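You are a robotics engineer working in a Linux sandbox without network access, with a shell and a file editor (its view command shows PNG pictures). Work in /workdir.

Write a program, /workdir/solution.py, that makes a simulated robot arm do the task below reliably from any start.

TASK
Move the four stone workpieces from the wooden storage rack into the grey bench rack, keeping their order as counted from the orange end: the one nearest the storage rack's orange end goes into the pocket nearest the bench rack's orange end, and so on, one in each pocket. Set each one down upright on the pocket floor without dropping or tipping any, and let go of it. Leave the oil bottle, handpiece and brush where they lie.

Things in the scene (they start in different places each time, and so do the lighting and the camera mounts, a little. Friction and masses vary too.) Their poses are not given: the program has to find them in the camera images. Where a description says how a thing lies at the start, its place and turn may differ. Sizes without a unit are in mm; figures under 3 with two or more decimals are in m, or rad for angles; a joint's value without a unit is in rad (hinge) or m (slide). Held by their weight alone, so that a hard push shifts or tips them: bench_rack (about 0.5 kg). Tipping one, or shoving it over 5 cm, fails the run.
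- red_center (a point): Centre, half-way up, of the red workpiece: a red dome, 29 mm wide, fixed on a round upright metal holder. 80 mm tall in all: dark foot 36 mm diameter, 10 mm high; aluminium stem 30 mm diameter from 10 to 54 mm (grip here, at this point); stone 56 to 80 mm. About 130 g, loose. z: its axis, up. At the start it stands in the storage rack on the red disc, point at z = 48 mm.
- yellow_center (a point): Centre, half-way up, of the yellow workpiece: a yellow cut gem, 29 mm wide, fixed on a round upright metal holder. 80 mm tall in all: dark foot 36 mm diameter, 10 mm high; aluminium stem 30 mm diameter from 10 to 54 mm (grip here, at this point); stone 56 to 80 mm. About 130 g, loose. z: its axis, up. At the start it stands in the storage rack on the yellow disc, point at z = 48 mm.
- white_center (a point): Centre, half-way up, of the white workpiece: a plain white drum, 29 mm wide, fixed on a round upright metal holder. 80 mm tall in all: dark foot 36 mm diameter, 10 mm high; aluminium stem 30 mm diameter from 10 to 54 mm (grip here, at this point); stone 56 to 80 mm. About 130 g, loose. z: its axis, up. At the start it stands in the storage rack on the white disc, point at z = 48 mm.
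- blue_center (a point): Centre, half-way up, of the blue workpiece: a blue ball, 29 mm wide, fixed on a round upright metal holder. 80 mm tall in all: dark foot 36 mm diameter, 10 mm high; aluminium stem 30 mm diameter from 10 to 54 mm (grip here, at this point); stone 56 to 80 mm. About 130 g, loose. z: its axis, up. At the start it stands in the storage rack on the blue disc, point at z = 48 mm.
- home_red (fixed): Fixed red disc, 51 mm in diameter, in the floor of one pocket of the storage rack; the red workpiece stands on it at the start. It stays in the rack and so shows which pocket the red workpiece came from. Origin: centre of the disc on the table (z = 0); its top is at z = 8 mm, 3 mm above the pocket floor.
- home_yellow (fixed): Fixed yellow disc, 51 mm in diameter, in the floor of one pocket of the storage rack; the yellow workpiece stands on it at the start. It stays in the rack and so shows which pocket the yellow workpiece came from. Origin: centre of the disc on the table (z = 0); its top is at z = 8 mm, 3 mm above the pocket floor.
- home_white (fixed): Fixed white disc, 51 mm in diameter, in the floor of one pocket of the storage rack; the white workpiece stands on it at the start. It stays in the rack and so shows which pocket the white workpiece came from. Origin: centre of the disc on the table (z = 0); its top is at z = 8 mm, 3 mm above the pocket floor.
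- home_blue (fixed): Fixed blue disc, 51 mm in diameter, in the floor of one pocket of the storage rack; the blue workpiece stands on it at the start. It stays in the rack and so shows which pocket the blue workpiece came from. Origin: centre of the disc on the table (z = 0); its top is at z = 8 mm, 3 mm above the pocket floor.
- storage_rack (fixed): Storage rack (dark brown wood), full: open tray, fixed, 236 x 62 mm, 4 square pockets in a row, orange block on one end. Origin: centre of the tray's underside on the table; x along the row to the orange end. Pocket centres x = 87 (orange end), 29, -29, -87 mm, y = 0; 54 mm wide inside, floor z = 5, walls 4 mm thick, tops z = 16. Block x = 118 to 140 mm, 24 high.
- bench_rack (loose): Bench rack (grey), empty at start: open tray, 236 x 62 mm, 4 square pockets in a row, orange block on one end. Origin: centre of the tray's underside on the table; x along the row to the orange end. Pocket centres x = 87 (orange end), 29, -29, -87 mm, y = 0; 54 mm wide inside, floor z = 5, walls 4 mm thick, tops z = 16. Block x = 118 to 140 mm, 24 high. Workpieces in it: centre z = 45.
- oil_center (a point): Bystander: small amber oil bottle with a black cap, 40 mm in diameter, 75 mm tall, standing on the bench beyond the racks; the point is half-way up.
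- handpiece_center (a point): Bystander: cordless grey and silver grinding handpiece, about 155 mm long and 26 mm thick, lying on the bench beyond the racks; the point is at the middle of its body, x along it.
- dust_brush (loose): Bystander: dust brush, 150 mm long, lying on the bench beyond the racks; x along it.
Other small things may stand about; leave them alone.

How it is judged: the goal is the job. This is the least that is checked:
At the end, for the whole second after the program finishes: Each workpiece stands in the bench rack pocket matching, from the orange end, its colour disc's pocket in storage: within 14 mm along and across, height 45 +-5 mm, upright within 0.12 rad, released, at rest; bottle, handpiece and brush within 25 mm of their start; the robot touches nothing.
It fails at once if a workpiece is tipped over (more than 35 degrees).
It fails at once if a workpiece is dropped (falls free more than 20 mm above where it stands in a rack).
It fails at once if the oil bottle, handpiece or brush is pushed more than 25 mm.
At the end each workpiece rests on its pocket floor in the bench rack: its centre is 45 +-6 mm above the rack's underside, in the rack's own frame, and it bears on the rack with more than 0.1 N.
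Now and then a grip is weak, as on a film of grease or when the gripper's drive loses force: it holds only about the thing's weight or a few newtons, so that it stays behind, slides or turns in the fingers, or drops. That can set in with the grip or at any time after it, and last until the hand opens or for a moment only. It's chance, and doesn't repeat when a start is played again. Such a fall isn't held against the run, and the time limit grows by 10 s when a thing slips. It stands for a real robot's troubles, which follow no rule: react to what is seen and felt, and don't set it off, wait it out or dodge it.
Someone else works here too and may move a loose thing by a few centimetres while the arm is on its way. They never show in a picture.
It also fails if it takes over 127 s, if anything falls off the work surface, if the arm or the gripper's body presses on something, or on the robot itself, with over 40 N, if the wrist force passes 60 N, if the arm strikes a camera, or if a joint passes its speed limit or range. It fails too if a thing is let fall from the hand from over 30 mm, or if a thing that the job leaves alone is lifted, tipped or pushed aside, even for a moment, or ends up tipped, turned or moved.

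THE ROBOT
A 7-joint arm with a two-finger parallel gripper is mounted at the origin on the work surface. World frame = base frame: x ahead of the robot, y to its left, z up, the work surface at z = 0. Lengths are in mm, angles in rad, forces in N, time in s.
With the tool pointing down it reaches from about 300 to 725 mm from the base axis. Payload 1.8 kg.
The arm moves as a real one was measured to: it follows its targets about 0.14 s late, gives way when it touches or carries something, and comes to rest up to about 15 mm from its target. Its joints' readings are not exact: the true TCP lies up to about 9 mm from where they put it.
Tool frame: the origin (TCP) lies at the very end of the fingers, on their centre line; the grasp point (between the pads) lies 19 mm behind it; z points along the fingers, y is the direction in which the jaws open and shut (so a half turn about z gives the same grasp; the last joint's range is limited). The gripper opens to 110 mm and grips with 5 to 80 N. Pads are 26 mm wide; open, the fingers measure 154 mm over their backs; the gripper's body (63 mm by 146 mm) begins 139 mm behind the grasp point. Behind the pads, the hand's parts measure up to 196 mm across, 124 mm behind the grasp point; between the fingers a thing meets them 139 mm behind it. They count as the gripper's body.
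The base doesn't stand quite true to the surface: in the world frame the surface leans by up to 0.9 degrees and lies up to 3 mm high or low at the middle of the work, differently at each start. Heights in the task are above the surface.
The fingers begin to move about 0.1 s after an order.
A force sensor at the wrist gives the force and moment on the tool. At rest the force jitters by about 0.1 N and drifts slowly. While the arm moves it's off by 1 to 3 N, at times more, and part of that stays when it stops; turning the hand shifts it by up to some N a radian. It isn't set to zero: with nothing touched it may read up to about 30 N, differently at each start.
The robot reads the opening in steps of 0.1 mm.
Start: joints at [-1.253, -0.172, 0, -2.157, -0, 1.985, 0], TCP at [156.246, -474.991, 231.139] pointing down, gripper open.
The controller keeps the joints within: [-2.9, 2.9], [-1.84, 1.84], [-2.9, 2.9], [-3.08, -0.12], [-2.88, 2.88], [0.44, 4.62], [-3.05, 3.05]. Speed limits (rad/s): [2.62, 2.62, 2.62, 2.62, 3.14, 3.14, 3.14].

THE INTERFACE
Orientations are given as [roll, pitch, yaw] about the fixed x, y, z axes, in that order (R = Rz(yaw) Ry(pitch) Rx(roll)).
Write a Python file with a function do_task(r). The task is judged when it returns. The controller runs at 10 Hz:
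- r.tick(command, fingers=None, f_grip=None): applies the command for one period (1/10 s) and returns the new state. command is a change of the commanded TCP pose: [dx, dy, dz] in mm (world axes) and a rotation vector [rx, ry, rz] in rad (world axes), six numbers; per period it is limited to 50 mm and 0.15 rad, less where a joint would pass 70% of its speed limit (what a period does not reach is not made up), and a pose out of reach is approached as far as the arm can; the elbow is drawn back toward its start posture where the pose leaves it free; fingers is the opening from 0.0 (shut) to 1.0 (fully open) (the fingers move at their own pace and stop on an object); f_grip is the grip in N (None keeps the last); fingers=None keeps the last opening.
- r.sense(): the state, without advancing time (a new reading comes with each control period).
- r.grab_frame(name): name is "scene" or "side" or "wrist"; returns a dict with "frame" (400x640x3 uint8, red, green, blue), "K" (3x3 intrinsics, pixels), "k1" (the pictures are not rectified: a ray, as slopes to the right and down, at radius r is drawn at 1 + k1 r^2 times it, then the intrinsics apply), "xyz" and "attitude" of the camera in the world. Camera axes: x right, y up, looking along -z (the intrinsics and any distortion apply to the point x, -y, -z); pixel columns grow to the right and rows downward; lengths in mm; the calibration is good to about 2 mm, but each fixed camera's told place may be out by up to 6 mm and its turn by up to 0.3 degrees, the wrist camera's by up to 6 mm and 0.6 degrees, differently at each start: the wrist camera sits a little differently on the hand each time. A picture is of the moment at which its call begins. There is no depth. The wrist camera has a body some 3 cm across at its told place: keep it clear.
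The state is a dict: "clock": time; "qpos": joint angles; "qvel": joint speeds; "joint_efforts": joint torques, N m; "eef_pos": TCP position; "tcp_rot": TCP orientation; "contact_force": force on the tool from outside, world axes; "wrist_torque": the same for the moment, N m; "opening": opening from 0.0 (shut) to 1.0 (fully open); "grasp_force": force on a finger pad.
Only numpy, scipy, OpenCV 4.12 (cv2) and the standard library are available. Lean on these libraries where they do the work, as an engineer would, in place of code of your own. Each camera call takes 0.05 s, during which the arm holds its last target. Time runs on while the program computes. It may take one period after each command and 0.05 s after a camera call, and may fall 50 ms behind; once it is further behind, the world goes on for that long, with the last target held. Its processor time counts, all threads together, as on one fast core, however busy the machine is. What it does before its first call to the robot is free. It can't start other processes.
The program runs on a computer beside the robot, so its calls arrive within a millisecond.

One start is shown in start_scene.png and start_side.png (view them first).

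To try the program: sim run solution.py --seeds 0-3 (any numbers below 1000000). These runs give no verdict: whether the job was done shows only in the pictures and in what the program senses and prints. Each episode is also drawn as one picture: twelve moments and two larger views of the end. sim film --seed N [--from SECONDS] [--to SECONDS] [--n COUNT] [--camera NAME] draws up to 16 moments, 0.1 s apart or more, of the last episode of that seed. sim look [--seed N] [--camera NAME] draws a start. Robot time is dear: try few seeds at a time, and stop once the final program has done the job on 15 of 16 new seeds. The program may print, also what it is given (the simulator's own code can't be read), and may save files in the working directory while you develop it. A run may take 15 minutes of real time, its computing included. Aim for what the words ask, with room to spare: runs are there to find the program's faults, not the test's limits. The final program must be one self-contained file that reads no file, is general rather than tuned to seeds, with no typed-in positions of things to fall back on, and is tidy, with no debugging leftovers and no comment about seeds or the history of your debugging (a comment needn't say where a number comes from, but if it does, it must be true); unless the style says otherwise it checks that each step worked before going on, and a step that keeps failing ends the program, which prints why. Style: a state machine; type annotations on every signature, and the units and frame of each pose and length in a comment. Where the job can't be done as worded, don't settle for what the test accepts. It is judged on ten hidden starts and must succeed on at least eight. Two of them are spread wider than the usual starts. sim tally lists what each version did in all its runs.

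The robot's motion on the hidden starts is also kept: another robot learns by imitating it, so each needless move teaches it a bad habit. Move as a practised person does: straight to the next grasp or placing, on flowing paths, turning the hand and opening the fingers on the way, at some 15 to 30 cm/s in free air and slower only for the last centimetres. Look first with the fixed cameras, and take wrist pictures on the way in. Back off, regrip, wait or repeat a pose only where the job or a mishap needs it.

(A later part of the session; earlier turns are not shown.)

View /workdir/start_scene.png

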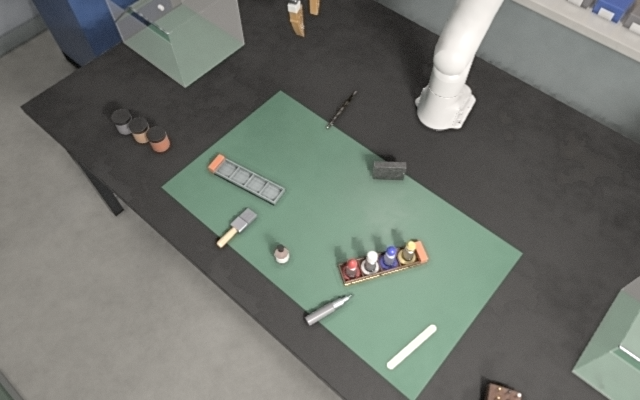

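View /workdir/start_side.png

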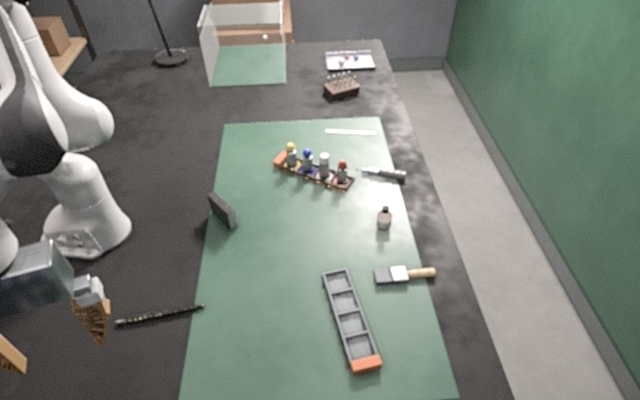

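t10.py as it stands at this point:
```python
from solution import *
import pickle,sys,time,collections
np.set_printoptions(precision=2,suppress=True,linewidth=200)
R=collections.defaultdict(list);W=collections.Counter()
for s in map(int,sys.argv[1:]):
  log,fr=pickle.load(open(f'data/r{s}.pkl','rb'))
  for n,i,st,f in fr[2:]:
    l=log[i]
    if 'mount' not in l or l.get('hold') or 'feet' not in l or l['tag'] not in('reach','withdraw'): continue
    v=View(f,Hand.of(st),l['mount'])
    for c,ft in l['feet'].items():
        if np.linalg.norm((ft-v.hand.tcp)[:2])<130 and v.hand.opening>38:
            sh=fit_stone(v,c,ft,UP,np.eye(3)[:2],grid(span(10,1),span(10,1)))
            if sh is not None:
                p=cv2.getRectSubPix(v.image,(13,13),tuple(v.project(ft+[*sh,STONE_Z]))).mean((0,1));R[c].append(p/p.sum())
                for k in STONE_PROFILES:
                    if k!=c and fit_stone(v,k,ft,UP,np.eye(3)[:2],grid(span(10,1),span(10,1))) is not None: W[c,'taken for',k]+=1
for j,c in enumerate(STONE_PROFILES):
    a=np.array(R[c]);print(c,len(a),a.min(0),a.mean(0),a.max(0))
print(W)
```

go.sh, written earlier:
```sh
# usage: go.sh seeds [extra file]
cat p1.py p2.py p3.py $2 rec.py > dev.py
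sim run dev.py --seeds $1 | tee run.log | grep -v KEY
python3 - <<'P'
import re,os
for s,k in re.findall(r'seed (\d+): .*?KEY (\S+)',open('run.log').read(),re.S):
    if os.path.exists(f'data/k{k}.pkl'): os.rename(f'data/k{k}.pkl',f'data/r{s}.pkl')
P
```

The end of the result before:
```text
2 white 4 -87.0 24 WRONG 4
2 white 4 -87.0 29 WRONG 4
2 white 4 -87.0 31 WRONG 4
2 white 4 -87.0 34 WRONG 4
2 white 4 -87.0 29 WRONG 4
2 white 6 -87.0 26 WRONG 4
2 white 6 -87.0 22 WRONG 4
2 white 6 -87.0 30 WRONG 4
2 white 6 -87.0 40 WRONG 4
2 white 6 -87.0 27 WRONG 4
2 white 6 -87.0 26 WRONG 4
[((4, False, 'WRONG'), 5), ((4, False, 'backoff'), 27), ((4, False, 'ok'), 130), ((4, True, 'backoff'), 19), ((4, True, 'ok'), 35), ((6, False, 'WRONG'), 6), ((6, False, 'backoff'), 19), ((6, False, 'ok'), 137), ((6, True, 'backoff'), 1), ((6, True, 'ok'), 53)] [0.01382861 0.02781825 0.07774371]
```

```bash
cd /workdir && cat inj2.py; OPENBLAS_NUM_THREADS=1 python3 t10.py 1004 4 7 17 1 2 3 5 6; sim tally | tail -30
```

```text


_g=Job.grip;_k=[0]
def _grip(s):
    _k[0]+=1
    if _k[0]==2: s.bench.pose=s.bench.pose+[18,-22,0,.05]
    return _g(s)
Job.grip=_grip
_ch=Job.choose
def _choose(s):
    s.pieces=[s.pieces[0],s.pieces[-1]];return _ch(s)
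Job.choose=_choose
red 108 [0.49 0.23 0.23] [0.51 0.25 0.24] [0.54 0.27 0.25]
yellow 97 [0.39 0.35 0.22] [0.41 0.36 0.23] [0.42 0.36 0.25]
white 142 [0.34 0.33 0.3 ] [0.35 0.33 0.32] [0.36 0.33 0.33]
blue 127 [0.24 0.24 0.46] [0.25 0.26 0.49] [0.27 0.26 0.52]
Counter({('blue', 'taken for', 'white'): 1})
versions 1-7: 60 runs
version 8, dev.py: 6 runs, on seeds 2-7; peak wrist force 11 N, highest fall 0 mm, largest shift of a thing to be left alone 0 mm
version 9, dev.py: 2 runs, on seeds 7-8; peak wrist force 16 N, highest fall 0 mm, largest shift of a thing to be left alone 0 mm
version 10, dev.py: 2 runs, on seeds 8-9; peak wrist force 11 N, highest fall 66 mm, largest shift of a thing to be left alone 0 mm
version 11, dev.py: 1 runs, on seeds 9; peak wrist force 8 N, highest fall 69 mm, largest shift of a thing to be left alone 0 mm
version 12, dev.py: 2 runs, on seeds 10-11; peak wrist force 10 N, highest fall 48 mm, largest shift of a thing to be left alone 0 mm
version 13, dev.py: 2 runs, on seeds 12-13; peak wrist force 8 N, highest fall 79 mm, largest shift of a thing to be left alone 0 mm
version 14, dev.py: 6 runs, on seeds 4,7,14-17; peak wrist force 10 N, highest fall 0 mm, largest shift of a thing to be left alone 0 mm
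version 15, dev.py: 1 runs, on seeds 14; peak wrist force 6 N, highest fall 0 mm, largest shift of a thing to be left alone 0 mm
version 16, dev.py: 1 runs, on seeds 15; peak wrist force 4 N, highest fall 79 mm, largest shift of a thing to be left alone 0 mm
version 17, dev.py: 2 runs, on seeds 15-16; peak wrist force 10 N, highest fall 79 mm, largest shift of a thing to be left alone 0 mm
version 18, solution.py: 6 runs, on seeds 1000-1005; peak wrist force 27 N, highest fall 25 mm, largest shift of a thing to be left alone 0 mm
version 19, dev.py: 1 runs, on seeds 1004; peak wrist force 6 N, highest fall 0 mm, largest shift of a thing to be left alone 0 mm
The program as it stands hasn't run.
```

```bash
cd /workdir && cat > inj4.py <<'E'

_o=Job.observe;_k=[0]
def _observe(s,v):
    if s.hold and s.piece is s.pieces[1] and not _k[0] and np.linalg.norm((v.hand.tcp-s.piece.home.world)[:2])<45:
        _k[0]=1;s.bench.pose=s.bench.pose+np.r_[33*heading(s.bench.pose[3]),0];print('injected',s.arm.clock)
    return _o(s,v)
Job.observe=_observe
E
sh go.sh 1004; sh go.sh 18 inj4.py
```

```text
seed 1004: ran (33.41 s, 0.26 s of it while the program computed)
  peaks (forces smoothed over 0.04 s; joint_speed as a share of its limit): {'wrist_N': 6.77, 'joint_speed': 0.47}; upsets: ['bench_rack was moved 32 mm at 6.7 s']
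  printed:
     8.8 release yellow hold [-2.6  0.  18.1] 0.0 foot [-1.2 -0.9 -1.7] push [-1.6  0.6  5.3]
     16.5 release red hold [ 0.2  0.  22.7] 0.0 foot [-1.1 -1.2 -1.5] push [-0.7  0.3  5. ]
     23.8 release white hold [ 1.5  0.  21.5] 0.0 foot [-2.  -1.9 -2. ] push [-2.   1.   5.5]
     30.5 release blue hold [-0.1  0.  21.7] 0.0 foot [ 0.3  3.4 -1.1] push [-1.2  0.5  4.8]
    All four workpieces stand in the bench rack.
     end yellow [-2.1 -0.5  0. ] True 17.7
     end red [-1.5 -0.3  0. ] True 24.9
     end white [-1.7 -1.  -0. ] True 31.9
     end blue [3.4 3.1 0. ] True 31.9
seed 1004 drawn, picture: /workdir/pics/film_93_1004.png
1 run
seed 18: ran (37.6 s, 0.25 s of it while the program computed)
  peaks (forces smoothed over 0.04 s; joint_speed as a share of its limit): {'wrist_N': 7.43, 'joint_speed': 0.49}; upsets: ['bench_rack was moved 35 mm at 5.0 s']
  printed:
     7.0 release blue hold [-1.1  0.  20. ] 0.0 foot [-0.3  0.8  0.3] push [-1.4 -1.1  7. ]
    injected 14.1
     15.4 release red hold [-0.6 -0.  19.8] 0.0 foot [0.4 1.7 0.2] push [-0.7  0.2  5.6]
     22.9 release yellow hold [-0.1  0.  20.8] 0.0 foot [-0.5  1.2  0.1] push [-0.4  0.1  3.9]
     29.9 release white hold [-0.9  0.  27.1] 5.4 foot [ 1.1  1.3 -0.6] push [-0.4 -0.6  5.2]
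    31.4 s, blue piece: it was not seen standing in its pocket
    All four workpieces stand in the bench rack.
     end blue [-3.1  0.3  0. ] True 36.1
     end red [ 0.2  0.4 -0. ] True 35.4
     end yellow [-2.1  1.5 -0. ] True 33.1
     end white [ 0.5  0.5 -0. ] True 32.9
seed 18 drawn, picture: /workdir/pics/film_94_18.png
1 run
```

```bash
cd /workdir && cat p1.py p2.py p3.py > solution.py && md5sum solution.py && sim run solution.py --seeds 2000-2005
```

```text
706ce378326fea8cee6d003fd57a5cdc  solution.py
seed 2000: ran (31.36 s, 0.36 s of it while the program computed)
  peaks (forces smoothed over 0.04 s; joint_speed as a share of its limit): {'wrist_N': 8.94, 'joint_speed': 0.36}; upsets: ['bench_rack was moved 18 mm at 4.4 s']
  printed:
    All four workpieces stand in the bench rack.
seed 2001: ran (44.87 s, 0.87 s of it while the program computed)
  peaks (forces smoothed over 0.04 s; joint_speed as a share of its limit): {'wrist_N': 9.64, 'joint_speed': 0.56}
  printed:
    29.6 s, white piece: it does not sit well in its pocket
    All four workpieces stand in the bench rack.
seed 2002: ran (27.47 s, 0.07 s of it while the program computed)
  peaks (forces smoothed over 0.04 s; joint_speed as a share of its limit): {'wrist_N': 8.82, 'joint_speed': 0.24}
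  printed:
    All four workpieces stand in the bench rack.
seed 2003: ran (30.5 s, 0.35 s of it while the program computed)
  peaks (forces smoothed over 0.04 s; joint_speed as a share of its limit): {'wrist_N': 9.54, 'joint_speed': 0.32}
  printed:
    All four workpieces stand in the bench rack.
seed 2004: ran (34.4 s)
  peaks (forces smoothed over 0.04 s; joint_speed as a share of its limit): {'wrist_N': 5.79, 'joint_speed': 0.35}; upsets: ['bench_rack was moved 35 mm at 5.7 s']
  printed:
    11.7 s, blue piece: the grip gives way as it is lifted
    All four workpieces stand in the bench rack.
seed 2005: ran (34.01 s, 0.11 s of it while the program computed)
  peaks (forces smoothed over 0.04 s; joint_speed as a share of its limit): {'wrist_N': 9.45, 'joint_speed': 0.26}; upsets: ['bench_rack was moved 27 mm at 6.0 s']
  printed:
    11.5 s, red piece: the grip gives way as it is lifted
    19.2 s, blue piece: the grip gives way as it is lifted
    20.3 s, blue piece: the grip gives way as it is lifted
    All four workpieces stand in the bench rack.
seed 2000 drawn, picture: /workdir/pics/film_100_2000.png
seed 2001 drawn, picture: /workdir/pics/film_100_2001.png
seed 2002 drawn, picture: /workdir/pics/film_100_2002.png
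seed 2003 drawn, picture: /workdir/pics/film_100_2003.png
seed 2004 drawn, picture: /workdir/pics/film_100_2004.png
seed 2005 drawn, picture: /workdir/pics/film_100_2005.png
6 run
```

View /workdir/pics/film_100_2001.png

```bash
cd /workdir && sim film --seed 2001 --from 19 --to 31 --n 16 --camera wrist; sim film --seed 2005 --from 18.4 --to 21.4 --n 16 --camera wrist
```

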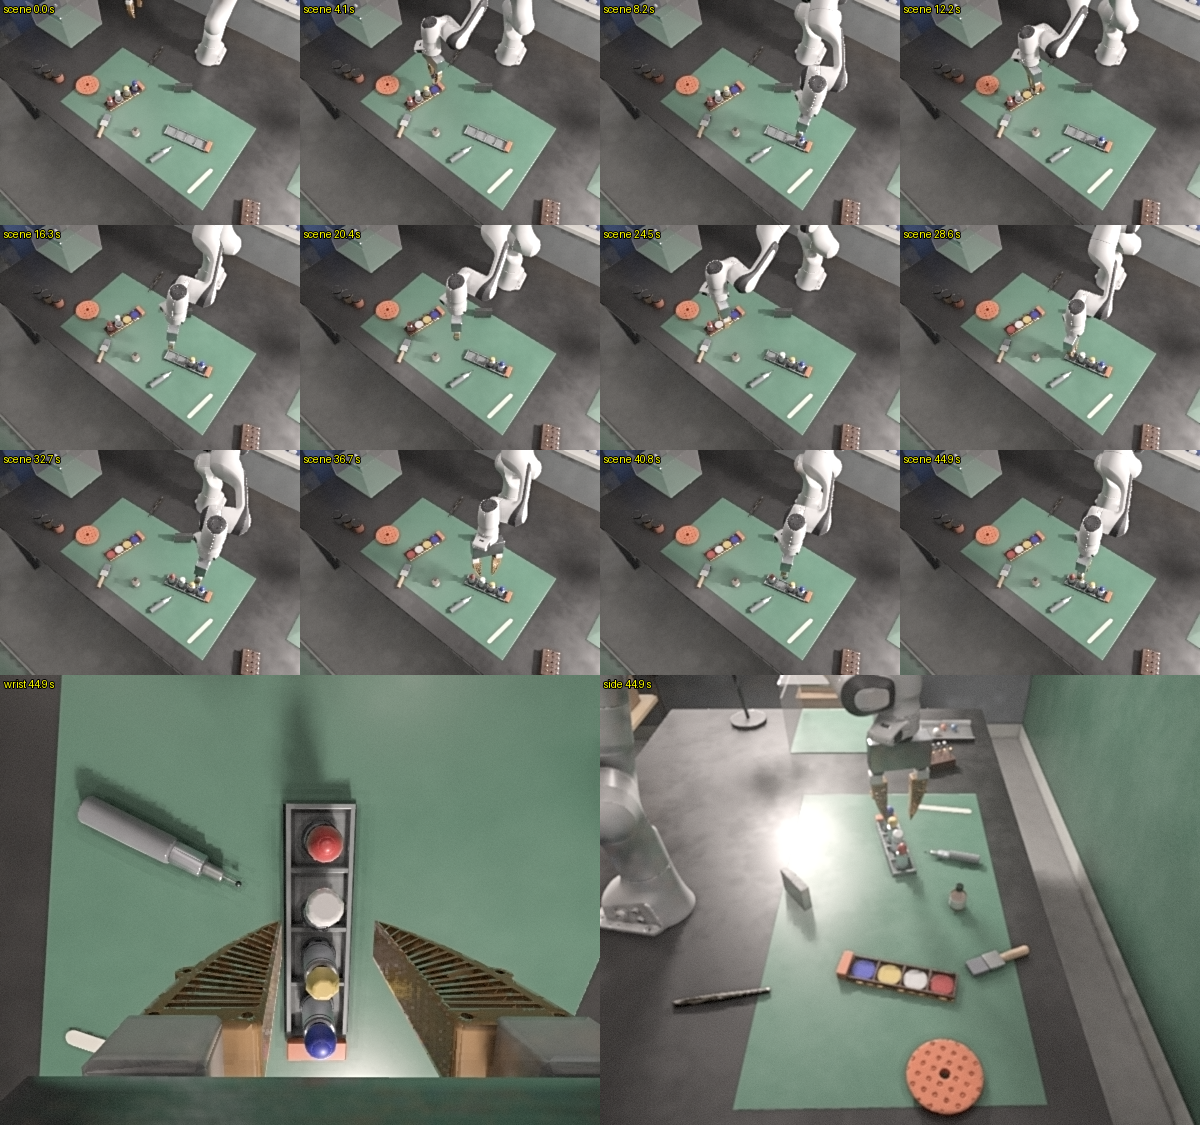

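```text
picture: /workdir/pics/part_1_2001.png
picture: /workdir/pics/part_2_2005.png
```

View /workdir/pics/part_1_2001.png

View /workdir/pics/part_2_2005.png

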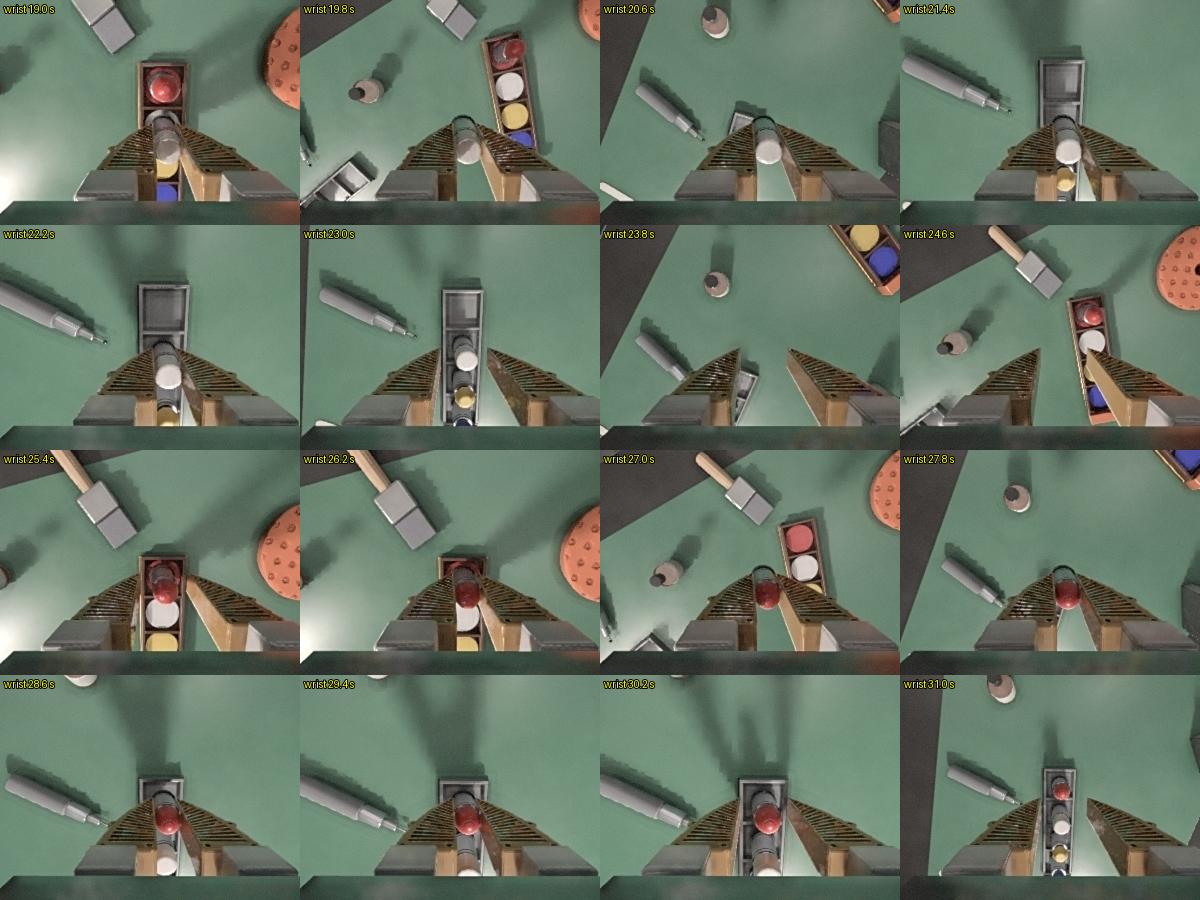

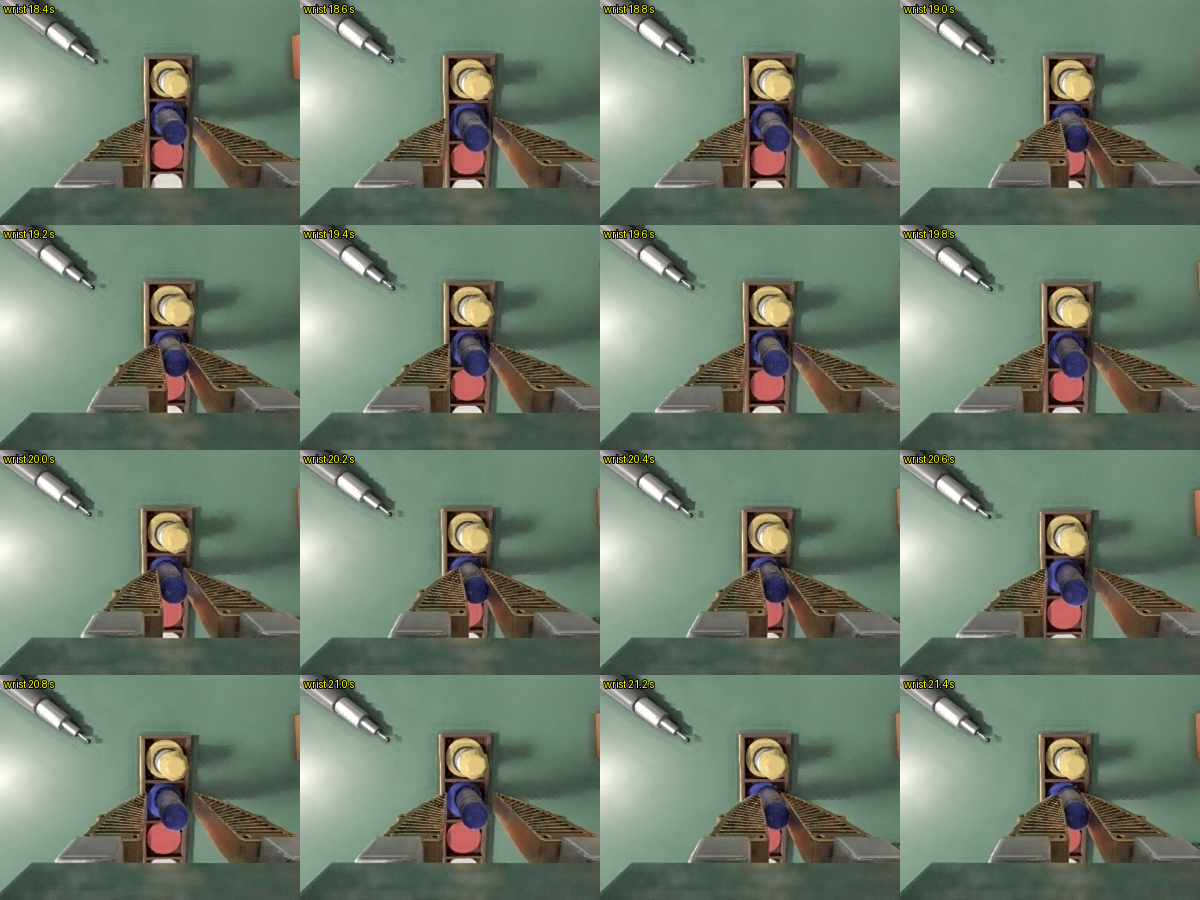

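```bash
cd /workdir && sh go.sh 2005; sh go.sh 2001; python3 - <<'E'
import pickle,numpy as np
for s in (2005,2001,1004,18,4,7,17):
    log,_=pickle.load(open(f'data/r{s}.pkl','rb'))
    for i,l in enumerate(log):
        if l.get('tag')=='grip' and log[i-1].get('tag')!='grip':
            print(s,round(l['clock'],1),[(x.get('tag','')[:2],round(x['opening']*110,1),round(x['grasp_force'],1),round(float(x['hold'][2]),1) if x.get('hold') else '') for x in log[i:i+6]])
E
```

```text
seed 2005: ran (32.57 s, 0.17 s of it while the program computed)
  peaks (forces smoothed over 0.04 s; joint_speed as a share of its limit): {'wrist_N': 8.34, 'joint_speed': 0.26}; upsets: ['bench_rack was moved 27 mm at 7.0 s']
  printed:
    4.5 s, white piece: the grip gives way as it is lifted
     4.5 release white hold [ 1.   0.  19.4] 0.0 foot [2.2 0.7 0.7] push [ 0.1  0.1 -1.9]
     8.5 release white hold [-2.4 -0.  19.3] 0.0 foot [0.2 4.4 1. ] push [-2.4 -0.3  7.3]
    12.2 s, red piece: the grip gives way as it is lifted
     12.2 release red hold [ 0.9  0.  21.5] 0.0 foot [1.3 0.9 0.7] push [ 0.3  0.4 -0.8]
     16.3 release red hold [-1.3 -0.  22.4] 0.0 foot [-0.3 -0.7 -1.7] push [-1.1  0.5  7.9]
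     22.9 release blue hold [ 0.4  0.  20.4] 0.0 foot [-0.9 -0.1 -1.4] push [-2.2  0.6  4.7]
     29.8 release yellow hold [-0.2  0.  21.3] 0.0 foot [-0.8 -0.2 -2.1] push [-1.5  0.6  8. ]
    All four workpieces stand in the bench rack.
     end white [ 0.7  2.  -0. ] True 24.9
     end red [-1.4  0.5 -0. ] True 24.7
     end blue [-1.7  1.3 -0. ] True 31.2
     end yellow [-2.1  1.3  0. ] True 31.2
seed 2005 drawn, picture: /workdir/pics/film_101_2005.png
1 run
seed 2001: ran (83.76 s, 2.96 s of it while the program computed)
  peaks (forces smoothed over 0.04 s; joint_speed as a share of its limit): {'wrist_N': 9.56, 'joint_speed': 0.64}
  printed:
     7.1 release blue hold [-0.9  0.  21. ] 0.0 foot [ 0.1 -0.6 -1. ] push [-0.9 -0.4  4.5]
     14.7 release yellow hold [ 0.  -0.  19.7] 0.0 foot [-0.4  1.5 -0.1] push [0.  0.6 3.4]
     22.1 release white hold [-0.3 -0.  19.7] 0.0 foot [-0.9  2.2 -2.2] push [-1.  -0.9  4.1]
     29.3 release red hold [-0.5 -0.  18.9] 0.0 foot [-0.7  2.5 -3.2] push [-0.7 -0.2  4.8]
    29.6 s, white piece: it does not sit well in its pocket
    38.6 s, white piece: it does not get down to the floor
     42.3 release white hold [-7.2  0.  17.2] 0.0 foot [0.2 3.8 2.2] push [-0.8  3.2  3.5]
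    43.6 s, white piece: it was not seen standing in its pocket
     57.7 release white hold [17.7 -0.  21.3] 0.0 foot [ -1.1   0.8 -13.1] push [-0.9  0.5  2.9]
    60.0 s, white piece: it is not where it was
     74.6 release white hold [34.3  0.  13.9] 0.0 foot [-3.2  3.2  2.4] push [-0.  -0.4  5.2]
     81.0 release white hold [ 2.2  0.  24.1] 0.0 foot [-0.6  2.3 -0.5] push [-1.2 -0.2  4.7]
    All four workpieces stand in the bench rack.
     end blue [ 3.3  0.2 -0. ] True 52.4
     end yellow [ 1.9  3.4 -0. ] True 82.3
     end white [ 2.4  1.  -0. ] True 82.3
     end red [-3.9 -1.8 -0. ] True 82.3
seed 2001 drawn, picture: /workdir/pics/film_102_2001.png
1 run
2005 4.0 [('gr', 60.0, 0.0, ''), ('gr', 27.4, 29.9, ''), ('ca', 27.4, 30.0, 0.0), ('ca', 28.3, 8.1, 0.0), ('re', 28.3, 7.8, ''), ('re', 56.9, 0.0, '')]
2005 5.0 [('gr', 60.0, 0.0, ''), ('gr', 26.7, 30.0, ''), ('ca', 26.7, 30.0, 0.0), ('ca', 26.7, 29.9, 0.0), ('ca', 26.7, 29.9, 0.0), ('ca', 26.7, 29.9, 0.0)]
2005 11.8 [('gr', 60.0, 0.0, ''), ('gr', 34.2, 0.0, ''), ('ca', 26.6, 30.0, 0.0), ('ca', 28.5, 6.4, 0.0), ('re', 28.8, 4.5, ''), ('re', 51.5, 0.0, '')]
2005 12.9 [('gr', 60.0, 0.0, ''), ('gr', 26.6, 30.0, ''), ('ca', 26.6, 30.0, 0.0), ('ca', 26.6, 29.9, 0.0), ('ca', 26.6, 29.9, 0.0), ('ca', 26.6, 29.9, 0.0)]
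2005 19.5 [('gr', 60.0, 0.0, ''), ('gr', 34.2, 0.0, ''), ('ca', 26.7, 30.0, 0.0), ('ca', 26.6, 30.0, 0.0), ('ca', 26.6, 30.0, 0.0), ('ca', 26.6, 30.0, 0.0)]
2005 26.1 [('gr', 60.0, 0.0, ''), ('gr', 26.6, 30.0, ''), ('ca', 26.6, 30.0, 0.0), ('ca', 26.6, 30.0, 0.0), ('ca', 26.6, 30.0, 0.0), ('ca', 26.6, 30.0, 0.0)]
2001 3.2 [('gr', 60.0, 0.0, ''), ('gr', 27.4, 29.9, ''), ('ca', 27.4, 29.9, 0.0), ('ca', 27.4, 29.9, 0.0), ('ca', 27.4, 29.9, 0.0), ('ca', 27.4, 29.9, 0.0)]
2001 10.9 [('gr', 60.0, 0.0, ''), ('gr', 27.4, 30.0, ''), ('ca', 27.4, 30.0, 0.0), ('ca', 27.4, 30.0, 0.0), ('ca', 27.4, 30.0, 0.0), ('ca', 27.4, 30.0, 0.0)]
2001 18.4 [('gr', 60.0, 0.0, ''), ('gr', 27.4, 30.0, ''), ('ca', 27.4, 30.0, 0.0), ('ca', 27.4, 30.0, 0.0), ('ca', 27.4, 30.0, 0.0), ('ca', 27.4, 30.0, 0.0)]
2001 25.7 [('gr', 60.0, 0.0, ''), ('gr', 27.4, 30.0, ''), ('ca', 27.4, 30.0, 0.0), ('ca', 27.4, 30.0, 0.0), ('ca', 27.4, 30.0, 0.0), ('ca', 27.4, 30.0, 0.0)]
2001 36.2 [('gr', 60.0, 0.2, ''), ('gr', 26.1, 30.0, ''), ('ca', 26.1, 30.0, 0.0), ('ca', 26.1, 30.0, 0.0), ('ca', 26.1, 30.0, 0.0), ('ca', 26.1, 30.0, 0.0)]
2001 52.5 [('gr', 60.0, 0.0, ''), ('gr', 34.2, 4.3, ''), ('st', 26.4, 29.9, 0.0), ('st', 26.4, 29.9, 0.0), ('st', 26.4, 29.9, 0.0), ('st', 26.4, 29.9, 0.0)]
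2001 68.8 [('gr', 60.0, 0.0, ''), ('gr', 34.2, 0.4, ''), ('st', 27.1, 30.1, 0.0), ('st', 27.1, 30.0, 0.0), ('st', 27.1, 30.0, 0.0), ('st', 27.1, 30.0, 0.0)]
2001 78.2 [('gr', 60.0, 0.0, ''), ('gr', 27.3, 30.0, ''), ('ca', 27.3, 30.0, 0.0), ('ca', 27.3, 30.0, 0.0), ('ca', 27.3, 30.0, 0.0), ('ca', 27.3, 30.0, 0.0)]
1004 4.5 [('gr', 60.0, 0.0, ''), ('gr', 27.4, 29.9, ''), ('ca', 27.4, 29.9, 0.0), ('ca', 27.4, 29.9, 0.0), ('ca', 27.4, 29.9, 0.0), ('ca', 27.4, 29.9, 0.0)]
1004 12.6 [('gr', 60.0, 0.0, ''), ('gr', 27.4, 29.9, ''), ('ca', 27.4, 29.9, 0.0), ('ca', 27.3, 29.9, 0.0), ('ca', 27.3, 29.9, 0.0), ('ca', 27.3, 29.9, 0.0)]
1004 20.1 [('gr', 60.0, 0.0, ''), ('gr', 27.4, 30.1, ''), ('ca', 27.4, 30.1, 0.0), ('ca', 27.4, 30.1, 0.0), ('ca', 27.4, 30.1, 0.0), ('ca', 27.4, 30.1, 0.0)]
1004 27.1 [('gr', 60.0, 0.0, ''), ('gr', 27.4, 29.9, ''), ('ca', 27.4, 29.9, 0.0), ('ca', 27.4, 29.9, 0.0), ('ca', 27.4, 29.9, 0.0), ('ca', 27.4, 29.9, 0.0)]
18 2.8 [('gr', 60.0, 0.0, ''), ('gr', 27.4, 30.0, ''), ('ca', 27.4, 30.0, 0.0), ('ca', 27.4, 30.0, 0.0), ('ca', 27.4, 30.0, 0.0), ('ca', 27.4, 30.0, 0.0)]
18 11.1 [('gr', 60.0, 0.0, ''), ('gr', 27.4, 30.0, ''), ('ca', 27.4, 30.0, 0.0), ('ca', 27.4, 30.0, 0.0), ('ca', 27.4, 30.0, 0.0), ('ca', 27.4, 30.0, 0.0)]
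18 19.3 [('gr', 60.0, 0.0, ''), ('gr', 27.4, 30.0, ''), ('ca', 27.4, 30.0, 0.0), ('ca', 27.4, 30.0, 0.0), ('ca', 27.4, 30.0, 0.0), ('ca', 27.4, 30.0, 0.0)]
18 26.4 [('gr', 60.0, 0.0, ''), ('gr', 34.2, 0.0, ''), ('ca', 27.4, 30.0, 0.0), ('ca', 27.3, 30.0, 0.0), ('ca', 27.3, 30.0, 0.0), ('ca', 27.3, 30.0, 0.0)]
4 4.0 [('gr', 60.0, 0.0, ''), ('gr', 27.4, 30.0, ''), ('ca', 27.4, 30.0, 0.0), ('ca', 27.4, 30.0, 0.0), ('ca', 27.4, 30.0, 0.0), ('ca', 27.4, 30.0, 0.0)]
4 11.3 [('gr', 60.0, 0.0, ''), ('gr', 27.4, 30.0, ''), ('ca', 27.4, 30.0, 0.0), ('ca', 27.4, 30.0, 0.0), ('ca', 27.4, 30.0, 0.0), ('ca', 27.4, 30.0, 0.0)]
4 18.3 [('gr', 60.0, 0.0, ''), ('gr', 27.4, 30.0, ''), ('ca', 27.4, 30.0, 0.0), ('ca', 27.4, 30.0, 0.0), ('ca', 27.4, 30.0, 0.0), ('ca', 27.4, 30.0, 0.0)]
4 25.3 [('gr', 60.0, 0.0, ''), ('gr', 27.4, 30.0, ''), ('ca', 27.4, 30.0, 0.0), ('ca', 27.4, 30.0, 0.0), ('ca', 27.4, 30.0, 0.0), ('ca', 27.4, 30.0, 0.0)]
7 2.8 [('gr', 60.0, 0.0, ''), ('gr', 27.4, 30.0, ''), ('ca', 27.4, 30.0, 0.0), ('ca', 27.4, 30.0, 0.0), ('ca', 27.4, 30.0, 0.0), ('ca', 27.4, 30.0, 0.0)]
7 11.3 [('gr', 60.0, 0.0, ''), ('gr', 27.4, 29.9, ''), ('ca', 27.4, 29.9, 0.0), ('ca', 27.4, 29.9, 0.0), ('ca', 27.4, 29.9, 0.0), ('ca', 27.4, 29.9, 0.0)]
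7 19.1 [('gr', 60.0, 0.0, ''), ('gr', 27.4, 29.9, ''), ('ca', 27.4, 29.9, 0.0), ('ca', 27.4, 29.9, 0.0), ('ca', 27.4, 29.9, 0.0), ('ca', 27.4, 29.9, 0.0)]
7 26.1 [('gr', 60.0, 0.0, ''), ('gr', 26.6, 30.0, ''), ('ca', 26.6, 30.0, 0.0), ('ca', 26.6, 30.0, 0.0), ('ca', 26.6, 30.0, 0.0), ('ca', 26.6, 30.0, 0.0)]
17 4.3 [('gr', 60.0, 0.0, ''), ('gr', 27.4, 30.0, ''), ('ca', 27.4, 29.9, 0.0), ('ca', 27.4, 29.9, 0.0), ('ca', 27.4, 29.9, 0.0), ('ca', 27.4, 29.9, 0.0)]
17 12.0 [('gr', 60.0, 0.0, ''), ('gr', 34.2, 0.0, ''), ('ca', 27.4, 29.9, 0.0), ('ca', 27.4, 29.9, 0.0), ('ca', 27.4, 29.9, 0.0), ('ca', 27.4, 29.9, 0.0)]
17 19.2 [('gr', 60.0, 0.0, ''), ('gr', 34.2, 0.0, ''), ('ca', 27.4, 29.9, 0.0), ('ca', 27.4, 29.9, 0.0), ('ca', 27.4, 29.9, 0.0), ('ca', 27.4, 29.9, 0.0)]
17 26.1 [('gr', 60.0, 0.0, ''), ('gr', 27.3, 29.9, ''), ('ca', 27.3, 30.0, 0.0), ('ca', 27.3, 29.9, 0.0), ('ca', 27.3, 29.9, 0.0), ('ca', 27.3, 29.9, 0.0)]
```

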